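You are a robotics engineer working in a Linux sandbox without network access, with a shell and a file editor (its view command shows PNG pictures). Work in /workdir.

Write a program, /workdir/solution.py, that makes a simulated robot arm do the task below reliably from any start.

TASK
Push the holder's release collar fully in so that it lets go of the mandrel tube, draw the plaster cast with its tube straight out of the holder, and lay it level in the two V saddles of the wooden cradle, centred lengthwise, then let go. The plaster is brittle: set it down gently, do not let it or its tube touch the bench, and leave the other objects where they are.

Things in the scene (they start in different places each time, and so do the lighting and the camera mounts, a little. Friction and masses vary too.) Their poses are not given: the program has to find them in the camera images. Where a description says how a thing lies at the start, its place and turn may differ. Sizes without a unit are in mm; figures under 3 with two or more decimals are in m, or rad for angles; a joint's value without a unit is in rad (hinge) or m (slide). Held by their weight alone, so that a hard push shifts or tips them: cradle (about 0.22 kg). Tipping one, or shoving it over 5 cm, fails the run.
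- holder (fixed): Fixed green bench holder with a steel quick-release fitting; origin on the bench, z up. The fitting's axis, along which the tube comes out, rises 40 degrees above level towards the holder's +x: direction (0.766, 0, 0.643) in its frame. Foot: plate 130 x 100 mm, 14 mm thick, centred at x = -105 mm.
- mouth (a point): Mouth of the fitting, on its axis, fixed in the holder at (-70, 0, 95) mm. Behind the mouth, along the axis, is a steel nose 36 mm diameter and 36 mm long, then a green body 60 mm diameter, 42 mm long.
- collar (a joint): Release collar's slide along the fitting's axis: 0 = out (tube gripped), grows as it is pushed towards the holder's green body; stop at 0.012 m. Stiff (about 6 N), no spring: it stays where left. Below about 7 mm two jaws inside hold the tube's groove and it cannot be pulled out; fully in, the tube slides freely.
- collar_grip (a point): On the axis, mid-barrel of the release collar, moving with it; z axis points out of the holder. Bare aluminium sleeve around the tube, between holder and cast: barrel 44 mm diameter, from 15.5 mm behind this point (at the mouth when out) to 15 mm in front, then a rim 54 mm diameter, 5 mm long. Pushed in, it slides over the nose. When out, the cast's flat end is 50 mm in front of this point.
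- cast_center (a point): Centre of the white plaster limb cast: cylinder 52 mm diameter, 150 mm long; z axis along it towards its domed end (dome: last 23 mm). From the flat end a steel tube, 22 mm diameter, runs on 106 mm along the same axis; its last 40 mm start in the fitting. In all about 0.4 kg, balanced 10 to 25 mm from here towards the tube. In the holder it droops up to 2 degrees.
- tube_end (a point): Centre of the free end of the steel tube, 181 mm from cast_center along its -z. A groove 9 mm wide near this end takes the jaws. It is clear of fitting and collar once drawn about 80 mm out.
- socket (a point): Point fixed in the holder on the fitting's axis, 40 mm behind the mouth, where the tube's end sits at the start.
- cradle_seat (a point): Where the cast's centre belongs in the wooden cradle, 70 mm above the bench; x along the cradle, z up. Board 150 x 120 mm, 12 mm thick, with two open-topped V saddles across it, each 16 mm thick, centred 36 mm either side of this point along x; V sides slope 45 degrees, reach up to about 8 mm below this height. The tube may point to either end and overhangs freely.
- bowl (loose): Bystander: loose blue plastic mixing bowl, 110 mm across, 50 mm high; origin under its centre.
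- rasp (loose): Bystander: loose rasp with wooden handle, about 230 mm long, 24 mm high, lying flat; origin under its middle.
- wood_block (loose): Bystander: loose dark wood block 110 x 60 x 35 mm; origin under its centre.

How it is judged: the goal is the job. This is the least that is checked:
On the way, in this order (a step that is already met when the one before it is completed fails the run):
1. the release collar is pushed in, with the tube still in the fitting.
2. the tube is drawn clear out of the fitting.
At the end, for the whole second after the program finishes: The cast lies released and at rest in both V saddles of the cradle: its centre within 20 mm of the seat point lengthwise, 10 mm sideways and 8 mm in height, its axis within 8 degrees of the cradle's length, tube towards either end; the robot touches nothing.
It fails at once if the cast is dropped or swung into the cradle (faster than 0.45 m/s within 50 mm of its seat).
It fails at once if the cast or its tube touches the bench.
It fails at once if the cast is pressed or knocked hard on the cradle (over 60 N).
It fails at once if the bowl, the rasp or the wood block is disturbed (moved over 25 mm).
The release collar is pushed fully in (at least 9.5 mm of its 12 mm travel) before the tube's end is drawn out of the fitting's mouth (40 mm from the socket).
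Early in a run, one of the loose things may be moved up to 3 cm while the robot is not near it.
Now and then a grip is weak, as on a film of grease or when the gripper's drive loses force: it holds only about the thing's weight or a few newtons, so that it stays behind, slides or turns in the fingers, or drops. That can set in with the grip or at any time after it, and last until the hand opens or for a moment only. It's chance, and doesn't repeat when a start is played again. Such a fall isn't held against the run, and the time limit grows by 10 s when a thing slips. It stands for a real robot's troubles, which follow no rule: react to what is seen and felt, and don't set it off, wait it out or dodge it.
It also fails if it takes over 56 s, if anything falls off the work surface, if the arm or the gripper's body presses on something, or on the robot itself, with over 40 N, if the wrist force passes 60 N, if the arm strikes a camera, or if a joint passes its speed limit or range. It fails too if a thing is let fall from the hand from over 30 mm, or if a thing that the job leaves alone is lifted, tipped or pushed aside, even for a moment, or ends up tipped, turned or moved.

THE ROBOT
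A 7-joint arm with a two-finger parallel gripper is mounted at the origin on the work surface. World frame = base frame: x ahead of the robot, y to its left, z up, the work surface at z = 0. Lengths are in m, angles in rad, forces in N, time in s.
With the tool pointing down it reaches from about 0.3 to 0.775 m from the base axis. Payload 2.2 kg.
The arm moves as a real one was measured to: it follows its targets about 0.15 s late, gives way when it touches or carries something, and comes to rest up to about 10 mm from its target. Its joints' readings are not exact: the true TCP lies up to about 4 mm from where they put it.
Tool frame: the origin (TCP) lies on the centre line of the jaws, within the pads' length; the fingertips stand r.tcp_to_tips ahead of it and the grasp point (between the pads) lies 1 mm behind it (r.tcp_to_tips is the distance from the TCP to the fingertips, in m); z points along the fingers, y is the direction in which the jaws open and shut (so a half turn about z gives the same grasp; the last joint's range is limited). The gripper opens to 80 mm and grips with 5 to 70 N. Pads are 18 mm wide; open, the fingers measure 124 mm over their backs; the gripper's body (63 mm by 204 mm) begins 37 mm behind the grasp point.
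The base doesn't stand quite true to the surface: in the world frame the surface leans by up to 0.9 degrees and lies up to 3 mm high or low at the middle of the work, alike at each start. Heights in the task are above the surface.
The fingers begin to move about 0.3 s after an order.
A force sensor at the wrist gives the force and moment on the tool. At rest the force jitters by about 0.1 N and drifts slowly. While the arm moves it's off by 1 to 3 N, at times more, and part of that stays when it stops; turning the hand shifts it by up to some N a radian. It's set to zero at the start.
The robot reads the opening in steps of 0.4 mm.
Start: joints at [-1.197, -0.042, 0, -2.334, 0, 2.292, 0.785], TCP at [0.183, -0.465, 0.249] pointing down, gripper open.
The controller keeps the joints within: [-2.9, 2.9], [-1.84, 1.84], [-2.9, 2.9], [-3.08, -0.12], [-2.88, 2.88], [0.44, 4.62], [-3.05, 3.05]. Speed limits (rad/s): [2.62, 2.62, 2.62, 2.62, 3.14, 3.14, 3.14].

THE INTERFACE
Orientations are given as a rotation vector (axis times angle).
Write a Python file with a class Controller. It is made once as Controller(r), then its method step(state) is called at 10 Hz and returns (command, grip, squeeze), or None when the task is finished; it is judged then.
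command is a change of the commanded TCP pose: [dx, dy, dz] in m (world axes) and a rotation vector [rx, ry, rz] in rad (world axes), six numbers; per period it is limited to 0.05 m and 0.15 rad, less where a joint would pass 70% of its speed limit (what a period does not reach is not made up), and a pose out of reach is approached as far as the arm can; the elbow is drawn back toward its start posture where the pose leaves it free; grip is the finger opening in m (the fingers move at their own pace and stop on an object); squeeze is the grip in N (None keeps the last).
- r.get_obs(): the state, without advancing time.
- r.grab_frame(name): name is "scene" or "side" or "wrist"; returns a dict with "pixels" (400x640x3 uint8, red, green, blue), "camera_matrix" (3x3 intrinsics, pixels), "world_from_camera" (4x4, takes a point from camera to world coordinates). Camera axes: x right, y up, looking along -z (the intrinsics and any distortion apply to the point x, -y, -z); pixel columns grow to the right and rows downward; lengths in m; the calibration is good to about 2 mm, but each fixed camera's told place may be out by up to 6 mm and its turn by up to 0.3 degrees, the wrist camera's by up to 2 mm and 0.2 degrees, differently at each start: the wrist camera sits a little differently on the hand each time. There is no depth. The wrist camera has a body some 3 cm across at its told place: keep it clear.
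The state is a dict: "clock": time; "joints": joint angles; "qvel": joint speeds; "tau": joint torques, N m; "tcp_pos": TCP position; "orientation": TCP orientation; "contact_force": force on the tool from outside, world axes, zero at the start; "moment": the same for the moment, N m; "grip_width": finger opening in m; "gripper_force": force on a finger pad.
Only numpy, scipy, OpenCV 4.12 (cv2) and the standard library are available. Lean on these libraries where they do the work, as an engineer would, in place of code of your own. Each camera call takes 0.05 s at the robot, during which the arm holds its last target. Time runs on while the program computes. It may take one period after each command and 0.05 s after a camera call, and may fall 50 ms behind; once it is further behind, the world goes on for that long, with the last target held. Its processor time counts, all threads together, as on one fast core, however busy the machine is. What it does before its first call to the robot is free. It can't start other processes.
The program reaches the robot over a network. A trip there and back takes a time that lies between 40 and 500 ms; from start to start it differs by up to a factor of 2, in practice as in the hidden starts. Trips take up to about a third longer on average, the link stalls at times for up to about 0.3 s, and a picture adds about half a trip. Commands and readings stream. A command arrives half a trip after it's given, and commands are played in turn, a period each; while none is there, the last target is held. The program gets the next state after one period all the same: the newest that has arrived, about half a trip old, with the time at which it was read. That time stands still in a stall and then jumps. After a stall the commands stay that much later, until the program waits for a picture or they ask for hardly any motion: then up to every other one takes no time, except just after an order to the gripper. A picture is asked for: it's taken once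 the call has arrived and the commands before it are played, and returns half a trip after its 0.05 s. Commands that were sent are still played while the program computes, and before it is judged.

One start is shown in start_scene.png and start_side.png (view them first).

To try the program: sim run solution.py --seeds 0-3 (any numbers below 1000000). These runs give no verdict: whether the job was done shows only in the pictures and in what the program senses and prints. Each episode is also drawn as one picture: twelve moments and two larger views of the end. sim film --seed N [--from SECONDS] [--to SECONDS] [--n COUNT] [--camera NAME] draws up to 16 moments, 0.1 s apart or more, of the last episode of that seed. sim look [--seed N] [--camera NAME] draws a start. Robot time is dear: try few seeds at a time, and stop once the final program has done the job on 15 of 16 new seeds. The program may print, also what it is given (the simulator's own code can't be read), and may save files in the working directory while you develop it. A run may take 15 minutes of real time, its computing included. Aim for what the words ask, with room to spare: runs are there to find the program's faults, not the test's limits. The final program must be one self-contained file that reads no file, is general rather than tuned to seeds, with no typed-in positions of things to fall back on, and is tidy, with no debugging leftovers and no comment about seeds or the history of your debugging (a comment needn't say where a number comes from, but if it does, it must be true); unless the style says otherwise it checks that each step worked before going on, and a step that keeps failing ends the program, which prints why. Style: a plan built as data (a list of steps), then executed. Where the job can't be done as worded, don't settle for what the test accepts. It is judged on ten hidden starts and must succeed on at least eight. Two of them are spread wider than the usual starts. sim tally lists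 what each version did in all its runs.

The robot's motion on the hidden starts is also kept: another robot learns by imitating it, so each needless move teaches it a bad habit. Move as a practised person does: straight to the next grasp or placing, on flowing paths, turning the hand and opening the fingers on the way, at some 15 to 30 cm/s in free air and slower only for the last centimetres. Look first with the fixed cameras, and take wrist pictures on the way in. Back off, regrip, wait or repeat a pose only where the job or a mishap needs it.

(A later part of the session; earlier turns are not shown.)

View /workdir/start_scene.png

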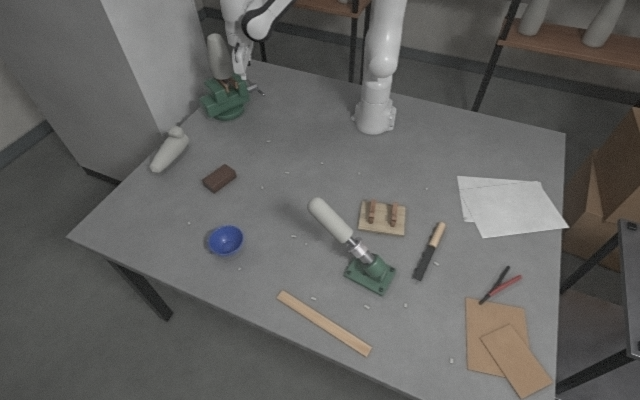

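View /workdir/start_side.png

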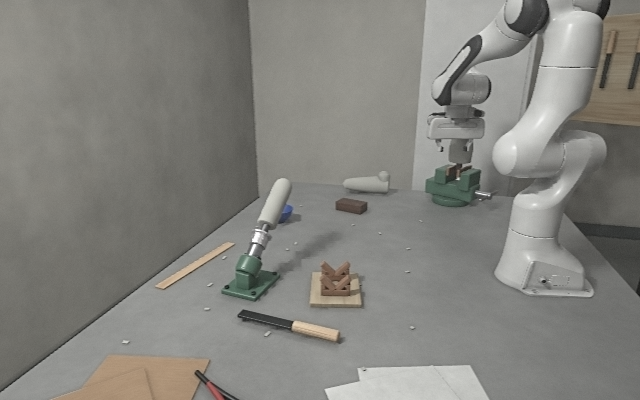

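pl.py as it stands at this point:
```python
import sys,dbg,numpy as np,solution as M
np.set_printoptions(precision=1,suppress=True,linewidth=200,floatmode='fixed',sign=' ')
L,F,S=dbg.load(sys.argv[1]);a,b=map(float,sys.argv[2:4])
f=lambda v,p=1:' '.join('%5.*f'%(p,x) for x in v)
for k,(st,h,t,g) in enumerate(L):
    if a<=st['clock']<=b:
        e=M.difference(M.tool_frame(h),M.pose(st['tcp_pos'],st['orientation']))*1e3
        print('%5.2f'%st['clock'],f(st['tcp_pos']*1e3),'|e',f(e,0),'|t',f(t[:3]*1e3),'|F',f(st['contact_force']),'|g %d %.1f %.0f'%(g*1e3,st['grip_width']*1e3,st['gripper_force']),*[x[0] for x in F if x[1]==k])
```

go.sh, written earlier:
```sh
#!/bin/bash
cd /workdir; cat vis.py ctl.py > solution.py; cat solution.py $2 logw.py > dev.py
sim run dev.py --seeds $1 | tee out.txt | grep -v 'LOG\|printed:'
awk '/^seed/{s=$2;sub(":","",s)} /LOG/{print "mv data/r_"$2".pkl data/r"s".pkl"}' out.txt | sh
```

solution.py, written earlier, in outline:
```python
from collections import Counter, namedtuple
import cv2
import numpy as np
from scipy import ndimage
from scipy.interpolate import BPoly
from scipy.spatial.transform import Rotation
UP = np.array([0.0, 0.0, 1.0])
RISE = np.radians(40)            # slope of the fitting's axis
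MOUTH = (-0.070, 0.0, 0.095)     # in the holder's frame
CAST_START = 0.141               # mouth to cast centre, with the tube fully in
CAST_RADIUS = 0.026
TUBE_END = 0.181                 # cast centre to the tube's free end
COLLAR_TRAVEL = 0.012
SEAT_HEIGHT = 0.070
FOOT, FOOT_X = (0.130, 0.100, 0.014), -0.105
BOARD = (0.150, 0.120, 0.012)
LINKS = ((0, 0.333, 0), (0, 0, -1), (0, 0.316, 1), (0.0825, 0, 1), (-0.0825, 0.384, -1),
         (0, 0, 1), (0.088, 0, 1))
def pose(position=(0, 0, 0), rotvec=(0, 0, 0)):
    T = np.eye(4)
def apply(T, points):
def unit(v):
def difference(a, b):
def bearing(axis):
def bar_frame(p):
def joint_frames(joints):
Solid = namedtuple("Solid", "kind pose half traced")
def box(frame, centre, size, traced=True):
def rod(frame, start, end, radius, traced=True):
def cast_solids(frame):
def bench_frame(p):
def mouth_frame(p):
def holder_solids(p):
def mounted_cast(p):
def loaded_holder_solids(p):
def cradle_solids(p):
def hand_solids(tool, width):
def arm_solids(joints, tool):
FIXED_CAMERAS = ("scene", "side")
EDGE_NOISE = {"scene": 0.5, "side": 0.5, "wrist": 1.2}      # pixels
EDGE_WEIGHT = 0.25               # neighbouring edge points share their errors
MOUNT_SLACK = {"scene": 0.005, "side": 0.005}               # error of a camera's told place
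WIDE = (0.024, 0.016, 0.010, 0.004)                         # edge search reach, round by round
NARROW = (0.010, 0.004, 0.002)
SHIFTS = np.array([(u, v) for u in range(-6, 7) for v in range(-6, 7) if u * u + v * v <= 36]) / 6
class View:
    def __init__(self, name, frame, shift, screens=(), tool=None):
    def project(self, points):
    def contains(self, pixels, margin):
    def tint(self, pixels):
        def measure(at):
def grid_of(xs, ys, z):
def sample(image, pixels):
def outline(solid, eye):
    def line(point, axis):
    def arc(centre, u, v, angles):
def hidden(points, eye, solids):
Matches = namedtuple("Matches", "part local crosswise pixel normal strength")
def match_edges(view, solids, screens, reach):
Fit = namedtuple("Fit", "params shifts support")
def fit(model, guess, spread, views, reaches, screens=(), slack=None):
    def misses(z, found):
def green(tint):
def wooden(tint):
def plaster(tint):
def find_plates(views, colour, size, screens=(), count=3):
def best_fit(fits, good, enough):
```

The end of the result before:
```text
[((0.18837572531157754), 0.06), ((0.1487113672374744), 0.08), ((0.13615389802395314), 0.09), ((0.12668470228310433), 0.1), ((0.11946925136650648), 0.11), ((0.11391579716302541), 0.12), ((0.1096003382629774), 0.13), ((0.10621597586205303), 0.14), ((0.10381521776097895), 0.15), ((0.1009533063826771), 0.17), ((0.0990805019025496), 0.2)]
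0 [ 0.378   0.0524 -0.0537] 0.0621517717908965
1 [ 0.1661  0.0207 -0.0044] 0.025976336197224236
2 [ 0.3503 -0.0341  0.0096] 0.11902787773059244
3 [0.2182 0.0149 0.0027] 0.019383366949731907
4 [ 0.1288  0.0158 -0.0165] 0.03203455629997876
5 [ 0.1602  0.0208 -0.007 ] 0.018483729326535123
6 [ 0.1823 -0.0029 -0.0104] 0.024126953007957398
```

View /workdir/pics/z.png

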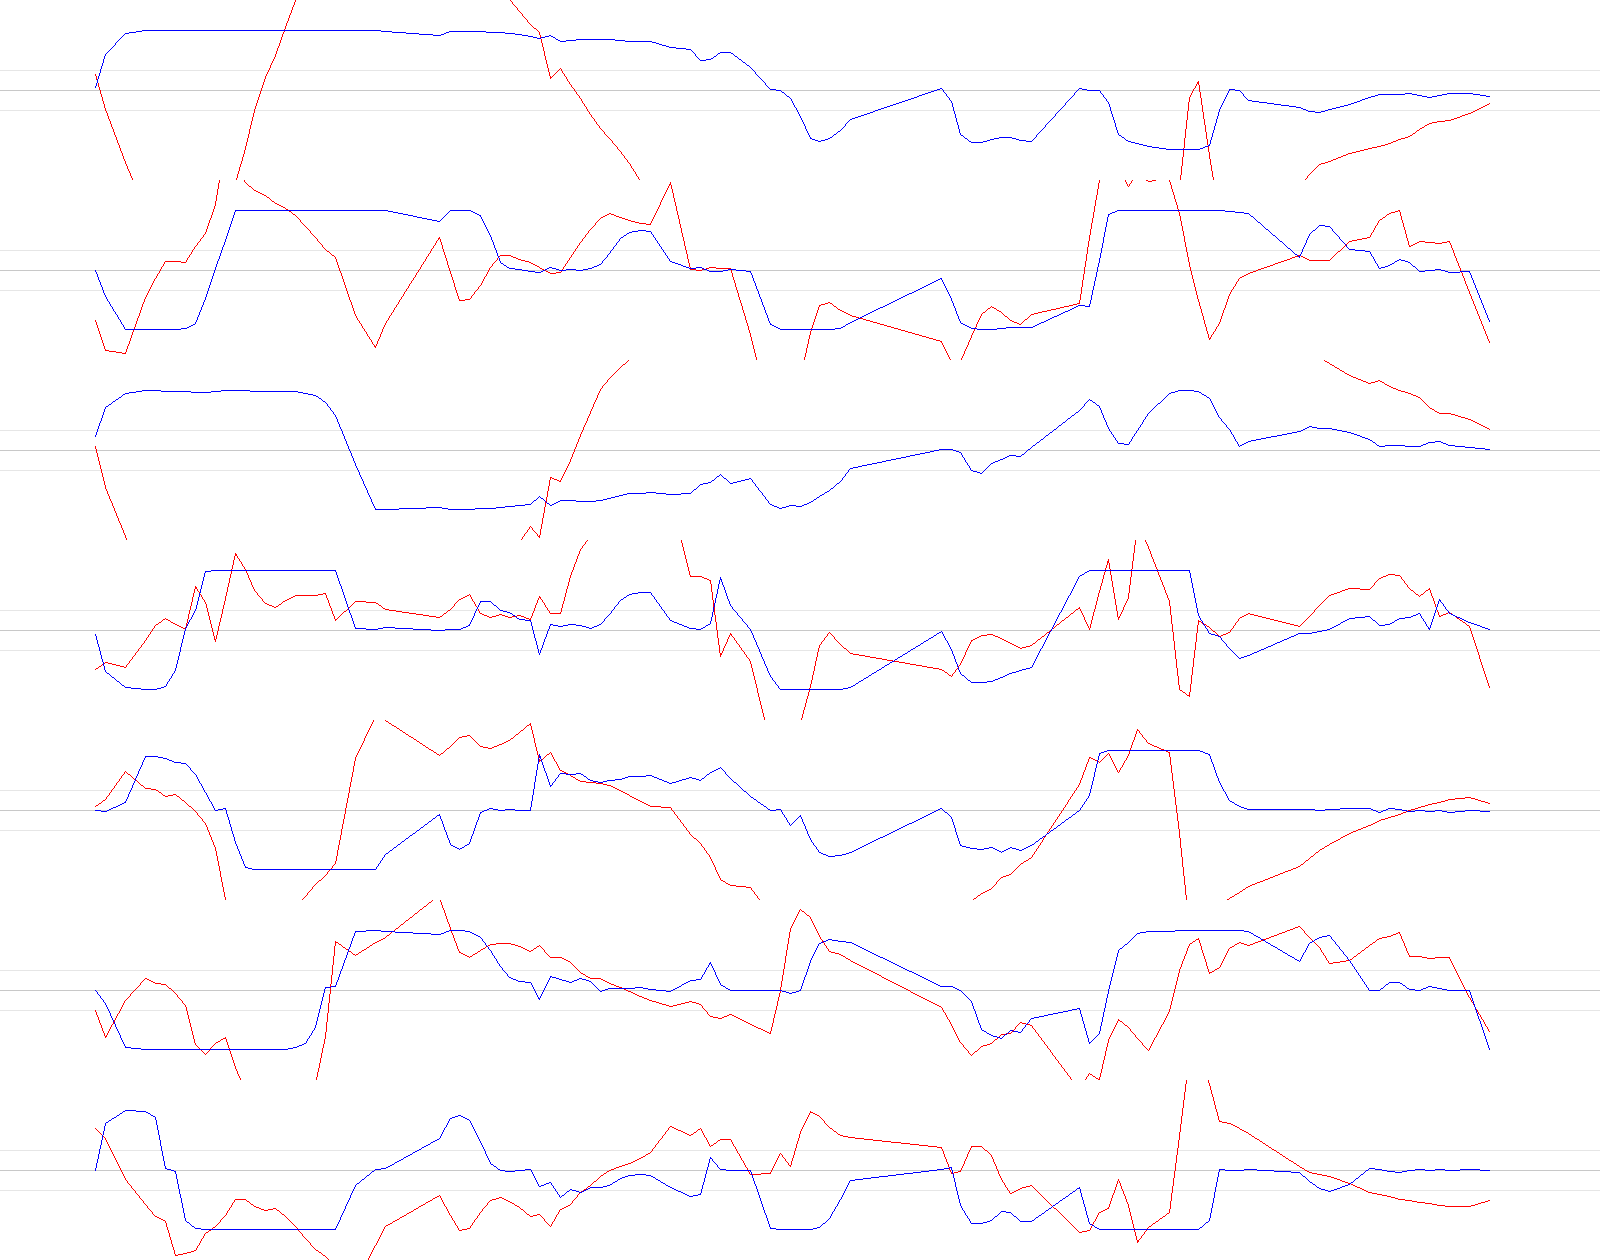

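```bash
cd /workdir; ./go.sh 0-2
cat > idn2.py <<'E'
import sys,dbg,numpy as np,solution as M,kin
from scipy.optimize import least_squares
np.set_printoptions(precision=4,suppress=True,linewidth=200)
R=[];dt=.02
for seed in sys.argv[1:]:
    L,F,S=dbg.load(seed);L=L[:-1];t=np.array([l[0]['clock'] for l in L])
    X=[M.pose(l[0]['tcp_pos'],l[0]['orientation']) for l in L];J=np.array([kin.jac(l[0]['joints'],l[0]['tcp_pos']) for l in L])
    v=np.array([l[0]['qvel'] for l in L]);W=np.array([np.r_[l[0]['contact_force'],0,0,0] for l in L])
    # time at which each command is given
    ts=np.r_[t[1:],t[-1]+.1]-.1
    for k in range(1,len(ts)): ts[k]=max(ts[k],ts[k-1]+.1)
    T=X[0];TT=[T]
    for s in S[:-1]:
        c=s['cmd'];p=T[:3,3]+c[:3];T=M.pose(rotvec=c[3:])@T;T[:3,3]=p;TT.append(T)
    R.append((L,t,X,J,v,W,ts,TT,[s['cmd'] for s in S]))
def prep(delay):
  O=[]
  for L,t,X,J,v,W,ts,TT,C in R:
    g=np.arange(0,t[-1],dt);u=[];f=[]
    for x in g:
        i=min(np.searchsorted(t,x+.12),len(t)-1);k=np.searchsorted(ts+delay,x)-1;P=np.linalg.pinv(J[i])
        on=k>=0 and x<ts[k]+delay+.1
        u.append((P@C[k]/.1 if on else 0)+(v[i]-P@J[i]@v[i]));i=abs(t-x).argmin();f.append(J[i].T@W[i])
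    e=[]
    for i,x in enumerate(t):
        k=max(np.searchsorted(ts+delay,x)-1,0);e.append(M.difference(TT[k],X[i])+C[k]*np.clip((x-ts[k]-delay)/.1,0,1))
    sp=np.linalg.norm(np.einsum('nij,nj->ni',J[:,:3],v),axis=1)
    w=np.array([not .042<l[0]['grip_width']<.047 for l in L])/(1+sp/.05)
    O.append((np.array(u),np.array(f),np.array(e),J,np.minimum(np.round(t/dt).astype(int),len(g)-1),w))
  return O
def res(p,O):
    r=[]
    for u,f,e,J,ix,w in O:
        x=np.zeros(7);xs=[]
        for a,b in zip(u,f):
            xs.append(x);y=x+b*p[14:21]-p[21:];x=x+dt*(a-(y-np.clip(y,-p[7:14],p[7:14]))/p[:7])
        r.append((np.einsum('nij,nj->ni',J,np.array(xs)[ix])-e)*[1,1,1,.2,.2,.2]*w[:,None])
    return np.vstack(r).ravel()*1e3
for delay in(.06,.1,.14):
    O=prep(delay);p=np.r_[[.15]*7,[.01]*7,[.003]*7,[0]*7]
    s=least_squares(res,p,args=(O,),bounds=(np.r_[[.03]*7,[0]*14,[-.03]*7],np.r_[[.5]*7,[.06]*14,[.03]*7]),x_scale=np.r_[[.1]*7,[.01]*21],loss='soft_l1',max_nfev=15)
    print(delay,s.cost,s.fun.reshape(-1,6).std(0));print(s.x.reshape(4,7))
E
OPENBLAS_NUM_THREADS=1 python3 idn2.py 0 1 2 3
```

```text
seed 0: ran (16.22 s, 0.42 s of it while the program computed)
  peaks (forces smoothed over 0.04 s; joint_speed as a share of its limit): {'wrist_N': 12.69, 'joint_speed': 0.37}
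    The cast is in the cradle, [-0.3  7.3 -4. ] mm off its seat and 1.2 degrees askew.
    H2:0.71 H1:0.72 H3:0.71 C2:0.71 P1:0.86 P1:0.86 C1:0.84 P1:0.96
seed 1: ran (16.14 s, 0.42 s of it while the program computed)
  peaks (forces smoothed over 0.04 s; joint_speed as a share of its limit): {'wrist_N': 14.46, 'joint_speed': 0.4}
    The cast is in the cradle, [0.2 2.2 0.5] mm off its seat and 2.0 degrees askew.
    H2:0.65 H1:0.64 H3:0.65 C2:0.72 P1:0.78 P1:0.80 C1:0.80 P1:0.92
seed 2: ran (19.65 s, 0.46 s of it while the program computed)
  peaks (forces smoothed over 0.04 s; joint_speed as a share of its limit): {'wrist_N': 21.8, 'joint_speed': 0.45}
    The cast is in the cradle, [-1.3 -3.6 -4.2] mm off its seat and 1.0 degrees askew.
    H2:0.66 H1:0.68 H3:0.69 C2:0.33 C2:0.55 P1:0.88 P1:0.88 C1:0.67 P1:0.80
seed 0 drawn, picture: /workdir/pics/film_17_0.png
seed 1 drawn, picture: /workdir/pics/film_17_1.png
seed 2 drawn, picture: /workdir/pics/film_17_2.png
3 run
0.06 1456.6955535105512 [1.5784 1.2325 2.0645 0.9073 0.686  0.8899]
[[ 0.1693  0.2024  0.1765  0.2137  0.213   0.2446  0.2428]
 [ 0.      0.0067  0.001   0.0054  0.0156  0.0124  0.013 ]
 [ 0.      0.0029  0.      0.001   0.      0.0058  0.0269]
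 [-0.0023 -0.0004  0.0043  0.0013 -0.0032 -0.0041 -0.0007]]
0.1 1316.1556186306334 [1.5986 1.0327 1.9112 0.9466 0.6663 0.7156]
[[ 0.1289  0.157   0.1352  0.1696  0.1687  0.192   0.2049]
 [ 0.      0.0073  0.0012  0.0055  0.0161  0.0153  0.0126]
 [ 0.      0.0037  0.      0.0003  0.      0.0068  0.0266]
 [-0.0025  0.0013  0.0042  0.0027 -0.0025 -0.005  -0.002 ]]
0.14 1258.329916893013 [1.6393 0.9339 1.7921 0.9843 0.6971 0.6307]
[[ 0.0889  0.1166  0.0939  0.1283  0.1267  0.1449  0.1654]
 [ 0.      0.0072  0.0013  0.0053  0.0166  0.0169  0.0125]
 [ 0.      0.0039  0.      0.      0.      0.0069  0.0003]
 [-0.0027  0.0022  0.0042  0.0036 -0.0021 -0.0054 -0.0028]]
```

```bash
cd /workdir; python3 pl.py 0 3.4 60 | tr -s ' '; cat > e.py <<'E'
import sys,dbg,numpy as np,solution as M
from solution import *
np.set_printoptions(precision=4,suppress=True,linewidth=200)
ims=[]
for i in sys.argv[1:]:
    L,F,S=dbg.load(i);W=[x for x in F if x[0]=='wrist']
    for n,k,f,st in W[-2:]:
        s=S[k];v=View(n,f,np.zeros(3),hand_solids(f['world_from_camera']@s['camera_to_tool'],st['grip_width']))
        print(i,S[k-1]['cradle'],s['cradle'],s['held'][:3,3],s['held'][:3,0],fit(cradle_solids,s['cradle'],(.01,.01,.003,.05,.003,.003),[v],WIDE,cast_solids(s['cast'])).params[:4])
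        ims.append(dbg.draw(M,f,v,cast_solids(s['cast'])+cradle_solids(s['cradle']),k=2)[:,340:940])
dbg.tile(ims[::2]+ims[1::2],len(ims)//2,'pics/z.png')
E
python3 e.py 0 1 2
```

View /workdir/pics/z.png

View /workdir/pics/film_17_2.png

```text
 3.46 595.4 -43.4 283.4 |e 38 25 -55 -102 58 333 |t -0.1 -0.0 0.2 |F -2.0 -2.8 2.2 |g 80 80.1 0
 3.54 608.6 -31.8 270.9 |e 29 17 -61 -87 52 249 |t -0.1 -0.0 0.1 |F -0.4 -3.4 -0.2 |g 80 80.1 0
 3.66 620.7 -17.7 245.1 |e 19 5 -50 -59 29 132 |t -0.1 -0.0 0.1 |F -3.1 -3.1 0.3 |g 80 80.1 0
 3.75 626.0 -10.5 221.6 |e 14 -2 -39 -40 10 69 |t -0.0 -0.0 0.1 |F -1.9 -2.4 0.1 |g 80 80.1 0
 3.85 629.7 -8.1 199.7 |e 10 -4 -27 -24 0 36 |t -0.0 -0.0 0.1 |F -0.7 -2.9 0.5 |g 80 80.1 0
 3.95 631.7 -9.9 183.8 |e 10 -2 -22 -17 -5 23 |t 1.2 0.1 1.2 |F -1.9 -2.9 -0.1 |g 69 80.1 0 wrist
 4.27 634.8 -11.7 161.1 |e 9 -1 -14 -4 -8 4 |t 2.4 0.0 1.4 |F -1.8 -3.8 0.7 |g 69 80.1 0
 4.38 635.8 -11.0 161.6 |e 9 -1 -28 -2 -5 1 |t 3.6 -0.2 1.7 |F -2.7 -2.8 1.2 |g 69 80.1 0
 4.47 639.5 -11.9 160.9 |e 5 -0 -38 -3 7 -4 |t 4.1 -0.2 1.8 |F -1.7 -2.7 1.7 |g 69 80.1 0
 4.58 643.6 -13.2 153.9 |e 1 1 -39 -3 15 -11 |t 3.9 -0.0 1.9 |F -1.8 -3.4 1.9 |g 69 79.0 0
 4.67 646.0 -14.2 139.6 |e -1 2 -30 -3 14 -18 |t 3.5 0.4 2.0 |F -1.9 -5.2 1.1 |g 69 71.8 0
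 4.78 647.4 -14.6 124.8 |e -2 2 -17 0 11 -20 |t 3.0 0.8 2.0 |F -2.7 -4.7 0.8 |g 69 70.3 0
 4.88 648.5 -14.2 114.2 |e -3 2 -7 3 7 -20 |t 2.3 1.2 2.0 |F -1.6 -4.3 0.9 |g 0 69.9 0
 4.98 649.1 -13.4 109.8 |e -4 1 -2 5 6 -16 |t 1.5 1.4 2.0 |F -1.4 -3.5 0.9 |g 0 69.9 0
 5.08 649.2 -12.6 108.8 |e -4 0 -1 7 6 -11 |t 0.6 1.5 2.0 |F -1.8 -3.9 0.5 |g 0 69.9 0
 5.17 649.0 -11.9 109.1 |e -4 -0 -2 8 7 -5 |t -0.2 1.4 2.0 |F -2.2 -4.3 1.1 |g 0 69.9 0
 5.28 648.7 -11.5 109.3 |e -4 -1 -2 8 9 2 |t -0.9 1.2 1.9 |F -2.1 -3.9 1.3 |g 0 69.2 0
 5.38 648.3 -11.4 109.3 |e -3 -1 -2 9 10 8 |t -1.5 1.1 1.5 |F -2.1 -3.3 1.3 |g 0 61.6 0
 5.47 648.0 -11.5 109.4 |e -3 -1 -2 9 12 13 |t -1.5 1.1 1.5 |F -2.1 -3.6 1.4 |g 0 51.8 0
 5.58 644.7 -10.3 108.6 |e 1 0 -3 7 2 20 |t -1.5 1.1 1.5 |F -3.3 -4.6 0.5 |g 0 43.8 45
 5.68 644.8 -10.3 108.7 |e 1 3 -5 7 1 20 |t -1.5 1.1 1.5 |F -4.2 -2.4 1.2 |g 0 43.8 45
 5.78 644.7 -10.2 108.6 |e 2 5 -7 6 1 20 |t -1.5 1.1 1.5 |F -4.2 -3.9 1.5 |g 0 43.8 45
 5.88 644.7 -10.1 108.5 |e 2 7 -9 8 1 20 |t -1.5 1.1 1.5 |F -3.2 -6.1 3.1 |g 0 43.8 45
 5.97 644.7 -9.9 108.5 |e 3 9 -11 11 1 20 |t -1.5 1.1 1.5 |F -2.1 -8.2 4.5 |g 0 43.8 45
 6.08 644.7 -9.3 108.0 |e 3 11 -12 13 1 19 |t -1.5 1.1 1.5 |F -0.6 -9.3 4.6 |g 0 43.8 45
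 6.17 645.0 -7.6 106.6 |e 3 11 -12 12 2 18 |t -1.5 1.1 1.5 |F 0.1 -10.1 5.0 |g 0 43.8 45
 6.28 645.5 -5.3 104.5 |e 3 11 -12 12 2 19 |t -1.5 1.1 1.5 |F -0.1 -10.0 4.5 |g 0 43.8 45
 6.38 645.9 -3.2 102.7 |e 3 11 -12 12 1 20 |t -1.5 1.1 1.5 |F 1.5 -10.0 4.1 |g 0 43.8 45
 6.47 646.5 -1.2 101.0 |e 1 -1 -2 14 1 20 |t -1.5 1.1 1.5 |F -6.2 -10.7 13.5 |g 80 43.8 45
 6.57 646.4 -1.2 101.0 |e 1 -2 -2 15 -1 21 |t -1.5 1.1 1.5 |F -1.3 -12.4 8.6 |g 80 43.8 45
 6.67 646.3 -1.4 101.1 |e 1 -1 -2 17 -2 22 |t -1.5 1.1 1.5 |F 1.6 -9.9 4.2 |g 80 43.8 45
 6.78 646.3 -1.6 101.2 |e 1 -1 -2 13 -3 23 |t -1.5 1.1 1.5 |F -0.3 -5.9 3.8 |g 80 43.8 45
 6.88 646.3 -1.6 101.3 |e 1 -1 -2 10 -4 24 |t -1.5 1.1 1.5 |F -0.5 -4.6 2.4 |g 80 44.6 0
 6.97 645.2 0.9 100.4 |e 2 -5 3 3 -5 30 |t -1.1 0.6 1.2 |F -2.0 -3.5 1.6 |g 80 52.2 0
 7.08 644.4 2.9 100.0 |e 1 -12 12 2 -6 32 |t -0.6 -0.6 1.0 |F -2.1 -3.3 1.5 |g 80 62.0 0
 7.17 644.3 2.7 100.4 |e -1 -22 24 6 -7 33 |t -0.0 -1.6 0.8 |F -2.4 -2.4 1.5 |g 80 71.8 0
 7.27 645.2 -1.4 102.8 |e -4 -32 36 16 -9 31 |t 0.3 -2.1 0.7 |F -3.1 -1.8 0.2 |g 80 78.6 0
 7.38 646.9 -13.6 110.4 |e -9 -35 41 28 -14 28 |t 0.0 -1.4 1.3 |F -1.0 -2.8 0.3 |g 80 79.8 0
 7.47 647.9 -28.3 122.9 |e -13 -35 38 38 -18 26 |t -1.0 -0.2 2.2 |F -2.6 -2.9 0.9 |g 80 80.1 0
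 7.58 649.1 -42.3 139.8 |e -17 -33 28 35 -11 19 |t -0.9 -0.2 2.0 |F -0.3 -3.3 0.6 |g 80 80.1 0
 7.68 647.6 -55.7 154.8 |e -18 -30 18 26 -5 14 |t -0.8 -0.1 1.8 |F -3.3 -3.5 2.2 |g 80 80.1 0
 7.78 643.7 -68.5 165.8 |e -15 -25 10 15 -2 12 |t -0.7 -0.1 1.6 |F -2.2 -3.4 2.0 |g 80 80.1 0
 7.88 638.6 -81.2 173.8 |e -11 -17 3 5 -1 13 |t -1.9 0.0 1.0 |F -1.8 -2.8 2.5 |g 80 80.1 0
 7.97 634.3 -91.3 177.8 |e -8 -9 -0 -2 -1 14 |t -3.1 -0.1 0.4 |F -3.0 -4.3 1.5 |g 80 80.1 0
 8.07 631.4 -98.4 179.3 |e -5 -2 -2 -7 -0 14 |t -3.9 -0.0 -0.1 |F -2.0 -3.1 1.4 |g 0 80.1 0
 8.18 628.9 -103.2 179.2 |e -2 3 -2 -9 -1 12 |t -3.6 0.9 -0.1 |F -2.1 -3.6 1.4 |g 0 80.1 0 scene side
 8.71 625.4 -105.1 177.8 |e 1 5 -0 -10 1 1 |t -3.6 0.9 -0.1 |F -1.9 -3.8 1.4 |g 0 58.6 0
 8.81 625.4 -105.1 177.8 |e 1 2 2 -10 1 1 |t -3.6 0.9 3.9 |F -2.3 -3.7 1.8 |g 0 51.4 45
 8.92 625.4 -105.1 177.8 |e -1 -5 8 -10 1 0 |t -3.6 0.9 3.9 |F -2.4 -3.4 1.5 |g 0 51.0 45
 9.01 625.4 -105.1 178.0 |e -2 -13 14 -10 1 0 |t -3.6 0.9 3.9 |F -2.1 -2.2 -0.5 |g 0 51.0 45
 9.11 625.6 -105.2 179.2 |e -4 -20 19 -11 1 -1 |t -3.6 0.9 3.9 |F -2.1 -1.6 -3.5 |g 0 51.0 45
 9.21 625.1 -109.6 182.9 |e -5 -23 22 -10 1 -2 |t -3.6 0.9 3.9 |F -3.3 -3.4 -4.3 |g 0 51.0 45
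 9.32 623.4 -119.4 190.3 |e -5 -21 21 -8 -1 -2 |t -3.6 0.9 3.9 |F -2.6 -3.2 -3.4 |g 0 51.0 45
 9.41 621.7 -127.9 197.4 |e -5 -20 20 -9 -1 -1 |t -3.6 0.9 3.9 |F -3.3 -3.8 -0.8 |g 0 51.0 45
 9.45 620.9 -131.3 200.5 |e -6 -24 24 -10 -1 -1 |t -3.6 0.9 3.9 |F -2.3 -3.5 -1.7 |g 0 51.0 45
 9.60 618.4 -142.4 210.5 |e -5 -21 20 -11 2 1 |t -3.6 0.9 3.9 |F -0.7 -4.4 -1.0 |g 0 51.0 45
 9.72 616.7 -150.8 217.7 |e -4 -18 18 -10 3 1 |t -3.6 0.9 3.9 |F -2.8 -3.8 -3.2 |g 0 51.0 45
 9.81 615.3 -157.7 223.2 |e -3 -14 15 -10 3 1 |t -3.6 0.9 3.9 |F -2.2 -3.9 -2.7 |g 0 51.0 45
 9.91 613.7 -165.3 229.3 |e -2 -6 16 -10 4 2 |t -3.5 1.2 4.3 |F -2.4 -3.2 -3.2 |g 0 51.0 45 wrist
10.15 610.2 -175.9 238.7 |e -2 9 18 -6 3 4 |t -3.2 2.0 4.2 |F -2.0 -3.7 -2.5 |g 0 51.0 45
10.26 609.7 -175.9 239.0 |e -8 22 29 12 -2 13 |t -2.8 2.8 4.2 |F -2.5 -3.6 -3.2 |g 0 51.0 45
10.36 609.8 -175.0 241.1 |e -20 42 36 43 -8 26 |t -2.4 3.4 4.1 |F -1.5 -5.5 -3.8 |g 0 51.0 45
10.46 607.8 -168.4 248.2 |e -32 59 34 85 -22 44 |t -1.8 3.2 4.3 |F -1.4 -5.2 -4.3 |g 0 51.0 45
10.56 604.5 -153.2 259.7 |e -42 67 26 127 -32 57 |t -1.7 2.9 3.9 |F -0.2 -5.2 -2.5 |g 0 51.0 45
10.66 597.4 -130.9 271.4 |e -49 69 15 160 -35 65 |t -1.5 2.6 3.5 |F 0.0 -6.1 -1.0 |g 0 51.0 45
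10.76 587.6 -104.9 280.1 |e -53 67 6 185 -31 70 |t -1.3 2.3 3.2 |F -2.4 -5.3 -0.0 |g 0 51.0 45
10.85 575.2 -81.2 285.0 |e -54 67 -1 218 -30 85 |t -1.2 2.1 2.8 |F -2.6 -5.4 -3.4 |g 0 51.0 45
10.96 559.0 -54.8 286.5 |e -51 64 -7 251 -28 105 |t -1.1 1.9 2.6 |F 0.1 -3.7 -3.0 |g 0 51.0 45
11.06 544.1 -31.7 284.7 |e -49 63 -14 299 -23 129 |t -1.0 1.7 2.3 |F -0.8 -3.1 -2.4 |g 0 51.0 45
11.16 529.5 -8.7 281.5 |e -43 55 -32 332 -13 144 |t -0.9 1.5 2.1 |F -3.5 -2.5 -3.5 |g 0 51.0 45
11.27 513.7 16.1 276.0 |e -30 35 -53 284 -11 123 |t -0.8 1.4 1.9 |F -2.4 -3.5 -1.3 |g 0 51.0 45
11.36 500.2 34.6 267.8 |e -17 17 -70 198 -16 85 |t -0.7 1.2 1.7 |F -2.5 -3.9 -1.4 |g 0 51.0 45
11.46 487.0 47.8 250.6 |e -4 4 -76 100 -27 43 |t -0.6 1.1 1.5 |F -1.0 -3.7 -2.5 |g 0 51.0 45
11.56 476.0 50.7 222.4 |e 7 1 -67 39 -38 19 |t -0.6 1.0 1.4 |F -4.0 -4.7 -3.0 |g 0 51.0 45
11.66 471.3 48.6 192.3 |e 12 4 -53 16 -40 15 |t -0.5 0.9 1.2 |F -2.0 -6.3 -3.4 |g 0 51.0 45
11.76 471.5 47.4 167.3 |e 11 5 -41 12 -37 17 |t -0.5 0.8 1.1 |F -1.3 -5.5 -4.2 |g 0 51.0 45
11.86 473.1 47.1 147.8 |e 10 5 -31 12 -34 15 |t -0.4 0.7 1.0 |F -2.7 -5.6 -3.8 |g 0 51.0 45
11.96 474.1 47.3 132.8 |e 9 5 -23 13 -32 12 |t -0.4 0.7 0.9 |F -0.0 -4.9 -4.7 |g 0 51.0 45
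12.06 474.2 48.1 120.4 |e 9 3 -17 15 -31 8 |t 0.8 1.1 1.7 |F -1.4 -3.7 -4.8 |g 0 51.0 45 wrist
12.32 473.7 50.2 99.8 |e 9 1 -2 17 -28 -0 |t 2.0 1.4 2.9 |F -1.6 -3.8 -4.7 |g 0 51.0 45
12.41 474.1 50.0 99.1 |e 8 1 -8 17 -26 -1 |t 3.2 1.7 3.3 |F -2.0 -3.9 -4.0 |g 0 51.0 45
12.52 475.1 49.6 98.8 |e 7 1 -13 13 -21 0 |t 4.4 2.0 3.3 |F -1.3 -3.7 -3.5 |g 0 51.0 45
12.62 476.0 49.3 96.0 |e 6 2 -15 8 -17 2 |t 5.6 2.3 3.3 |F -1.6 -4.0 -2.6 |g 0 51.0 45
12.72 476.8 49.1 90.8 |e 6 2 -12 4 -12 2 |t 6.8 2.7 3.3 |F -2.0 -4.9 -3.9 |g 0 51.0 45
12.82 477.5 49.3 84.7 |e 5 2 -8 1 -6 2 |t 7.8 3.0 3.3 |F -2.1 -4.8 -4.4 |g 0 51.0 45
12.92 478.9 49.7 79.8 |e 4 1 -6 -0 -1 2 |t 8.5 3.2 3.3 |F -1.7 -4.7 -4.6 |g 0 51.0 45
13.02 481.1 50.2 77.1 |e 1 1 -6 -1 4 1 |t 8.5 3.2 3.3 |F -0.9 -5.0 -4.3 |g 0 51.0 45
13.12 483.4 50.7 75.8 |e -1 0 -7 -2 8 1 |t 8.5 3.2 3.3 |F -1.6 -4.0 -3.7 |g 0 51.0 45
13.22 485.3 51.0 74.5 |e -3 -0 -8 -3 11 1 |t 8.5 3.2 3.3 |F -1.6 -4.6 -3.7 |g 0 51.0 45
13.32 486.3 51.2 73.0 |e -4 -0 -9 -4 12 1 |t 8.5 3.2 3.3 |F -1.4 -4.9 -3.4 |g 0 51.0 45
13.41 486.9 51.4 72.0 |e -4 -1 -11 -5 14 1 |t 8.5 3.2 3.3 |F -3.4 -4.7 0.0 |g 0 51.0 45
13.53 487.7 51.5 71.8 |e -5 -1 0 -6 16 2 |t 8.5 3.2 3.3 |F -3.9 -4.5 0.9 |g 80 51.0 45
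13.62 488.5 51.6 71.5 |e -6 -1 0 -7 19 2 |t 8.5 3.2 3.3 |F -4.3 -4.4 2.1 |g 80 51.0 45
13.72 489.3 51.7 71.2 |e -7 -1 1 -8 21 3 |t 8.5 3.2 3.3 |F -4.0 -4.4 -0.5 |g 80 51.0 45
13.82 491.0 51.9 72.2 |e -8 -1 -0 -9 24 3 |t 8.5 3.2 3.3 |F -2.4 -4.9 -3.5 |g 80 51.0 45
13.92 492.3 52.1 72.9 |e -10 -1 -1 -9 27 3 |t 8.5 3.2 3.3 |F -2.5 -4.5 -3.1 |g 80 52.2 2
14.03 493.3 52.4 73.5 |e -11 -2 2 -10 28 3 |t 7.3 2.9 2.9 |F -2.2 -4.5 -0.3 |g 80 60.5 0
14.12 494.8 52.7 74.5 |e -13 -2 13 -11 31 3 |t 6.1 2.5 2.9 |F -1.4 -4.1 0.1 |g 80 70.3 0
14.22 495.7 52.8 75.0 |e -14 -3 27 -12 33 4 |t 4.9 2.1 2.8 |F -1.5 -4.4 -0.5 |g 80 77.9 0
14.32 497.3 52.9 77.8 |e -16 -3 37 -13 37 4 |t 3.7 1.7 2.7 |F -1.1 -4.3 0.1 |g 80 79.8 0
14.42 493.9 53.4 82.7 |e -13 -4 41 -13 21 -1 |t 2.5 1.1 2.7 |F -1.0 -4.2 -1.2 |g 80 80.1 0
14.52 489.9 54.0 92.6 |e -9 -5 37 -13 7 -10 |t 1.3 0.3 2.6 |F -1.3 -3.3 -0.1 |g 80 80.1 0
14.62 487.6 54.1 106.9 |e -7 -5 25 -13 1 -15 |t 0.1 -0.5 2.5 |F -1.5 -4.7 0.1 |g 80 80.1 0
14.71 485.4 53.3 119.4 |e -4 -4 12 -12 -3 -16 |t 0.1 -0.5 2.5 |F -1.2 -4.3 0.9 |g 80 80.1 0 wrist
0 [ 0.4845  0.0441  0.0039  1.6959 -0.0006  0.0014] [ 0.4846  0.0426  0.0039  1.6944 -0.0007  0.0014] [-0.0083  0.0012 -0.0007] [-0.9998  0.0053 -0.0171] [0.4848 0.0426 0.0034 1.6948]
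0 [ 0.4846  0.0426  0.0039  1.6944 -0.0007  0.0014] [ 0.4846  0.0426  0.0039  1.6944 -0.0007  0.0014] [-0.0083  0.0012 -0.0007] [-0.9998  0.0053 -0.0171] [ 0.4915  0.0432 -0.0009  1.7111]
1 [ 0.7342  0.0166  0.0011  1.5355 -0.0023 -0.0001] [ 0.735   0.0156  0.0012  1.528  -0.0023 -0.    ] [-0.0089 -0.0007 -0.0016] [-0.9997 -0.0047 -0.0241] [0.735  0.0156 0.0013 1.527 ]
1 [ 0.735   0.0156  0.0012  1.528  -0.0023 -0.    ] [ 0.735   0.0156  0.0012  1.528  -0.0023 -0.    ] [-0.0089 -0.0007 -0.0016] [-0.9997 -0.0047 -0.0241] [0.7372 0.0157 0.     1.5352]
2 [0.5651 0.0004 0.0054 1.2659 0.0007 0.0006] [0.562  0.0042 0.0055 1.2749 0.0007 0.0006] [-0.0079  0.001  -0.0009] [-0.9997  0.0033 -0.0229] [0.5618 0.0035 0.0067 1.2906]
2 [0.562  0.0042 0.0055 1.2749 0.0007 0.0006] [0.562  0.0042 0.0055 1.2749 0.0007 0.0006] [-0.0079  0.001  -0.0009] [-0.9997  0.0033 -0.0229] [ 0.5649  0.0021 -0.0004  1.2884]
```

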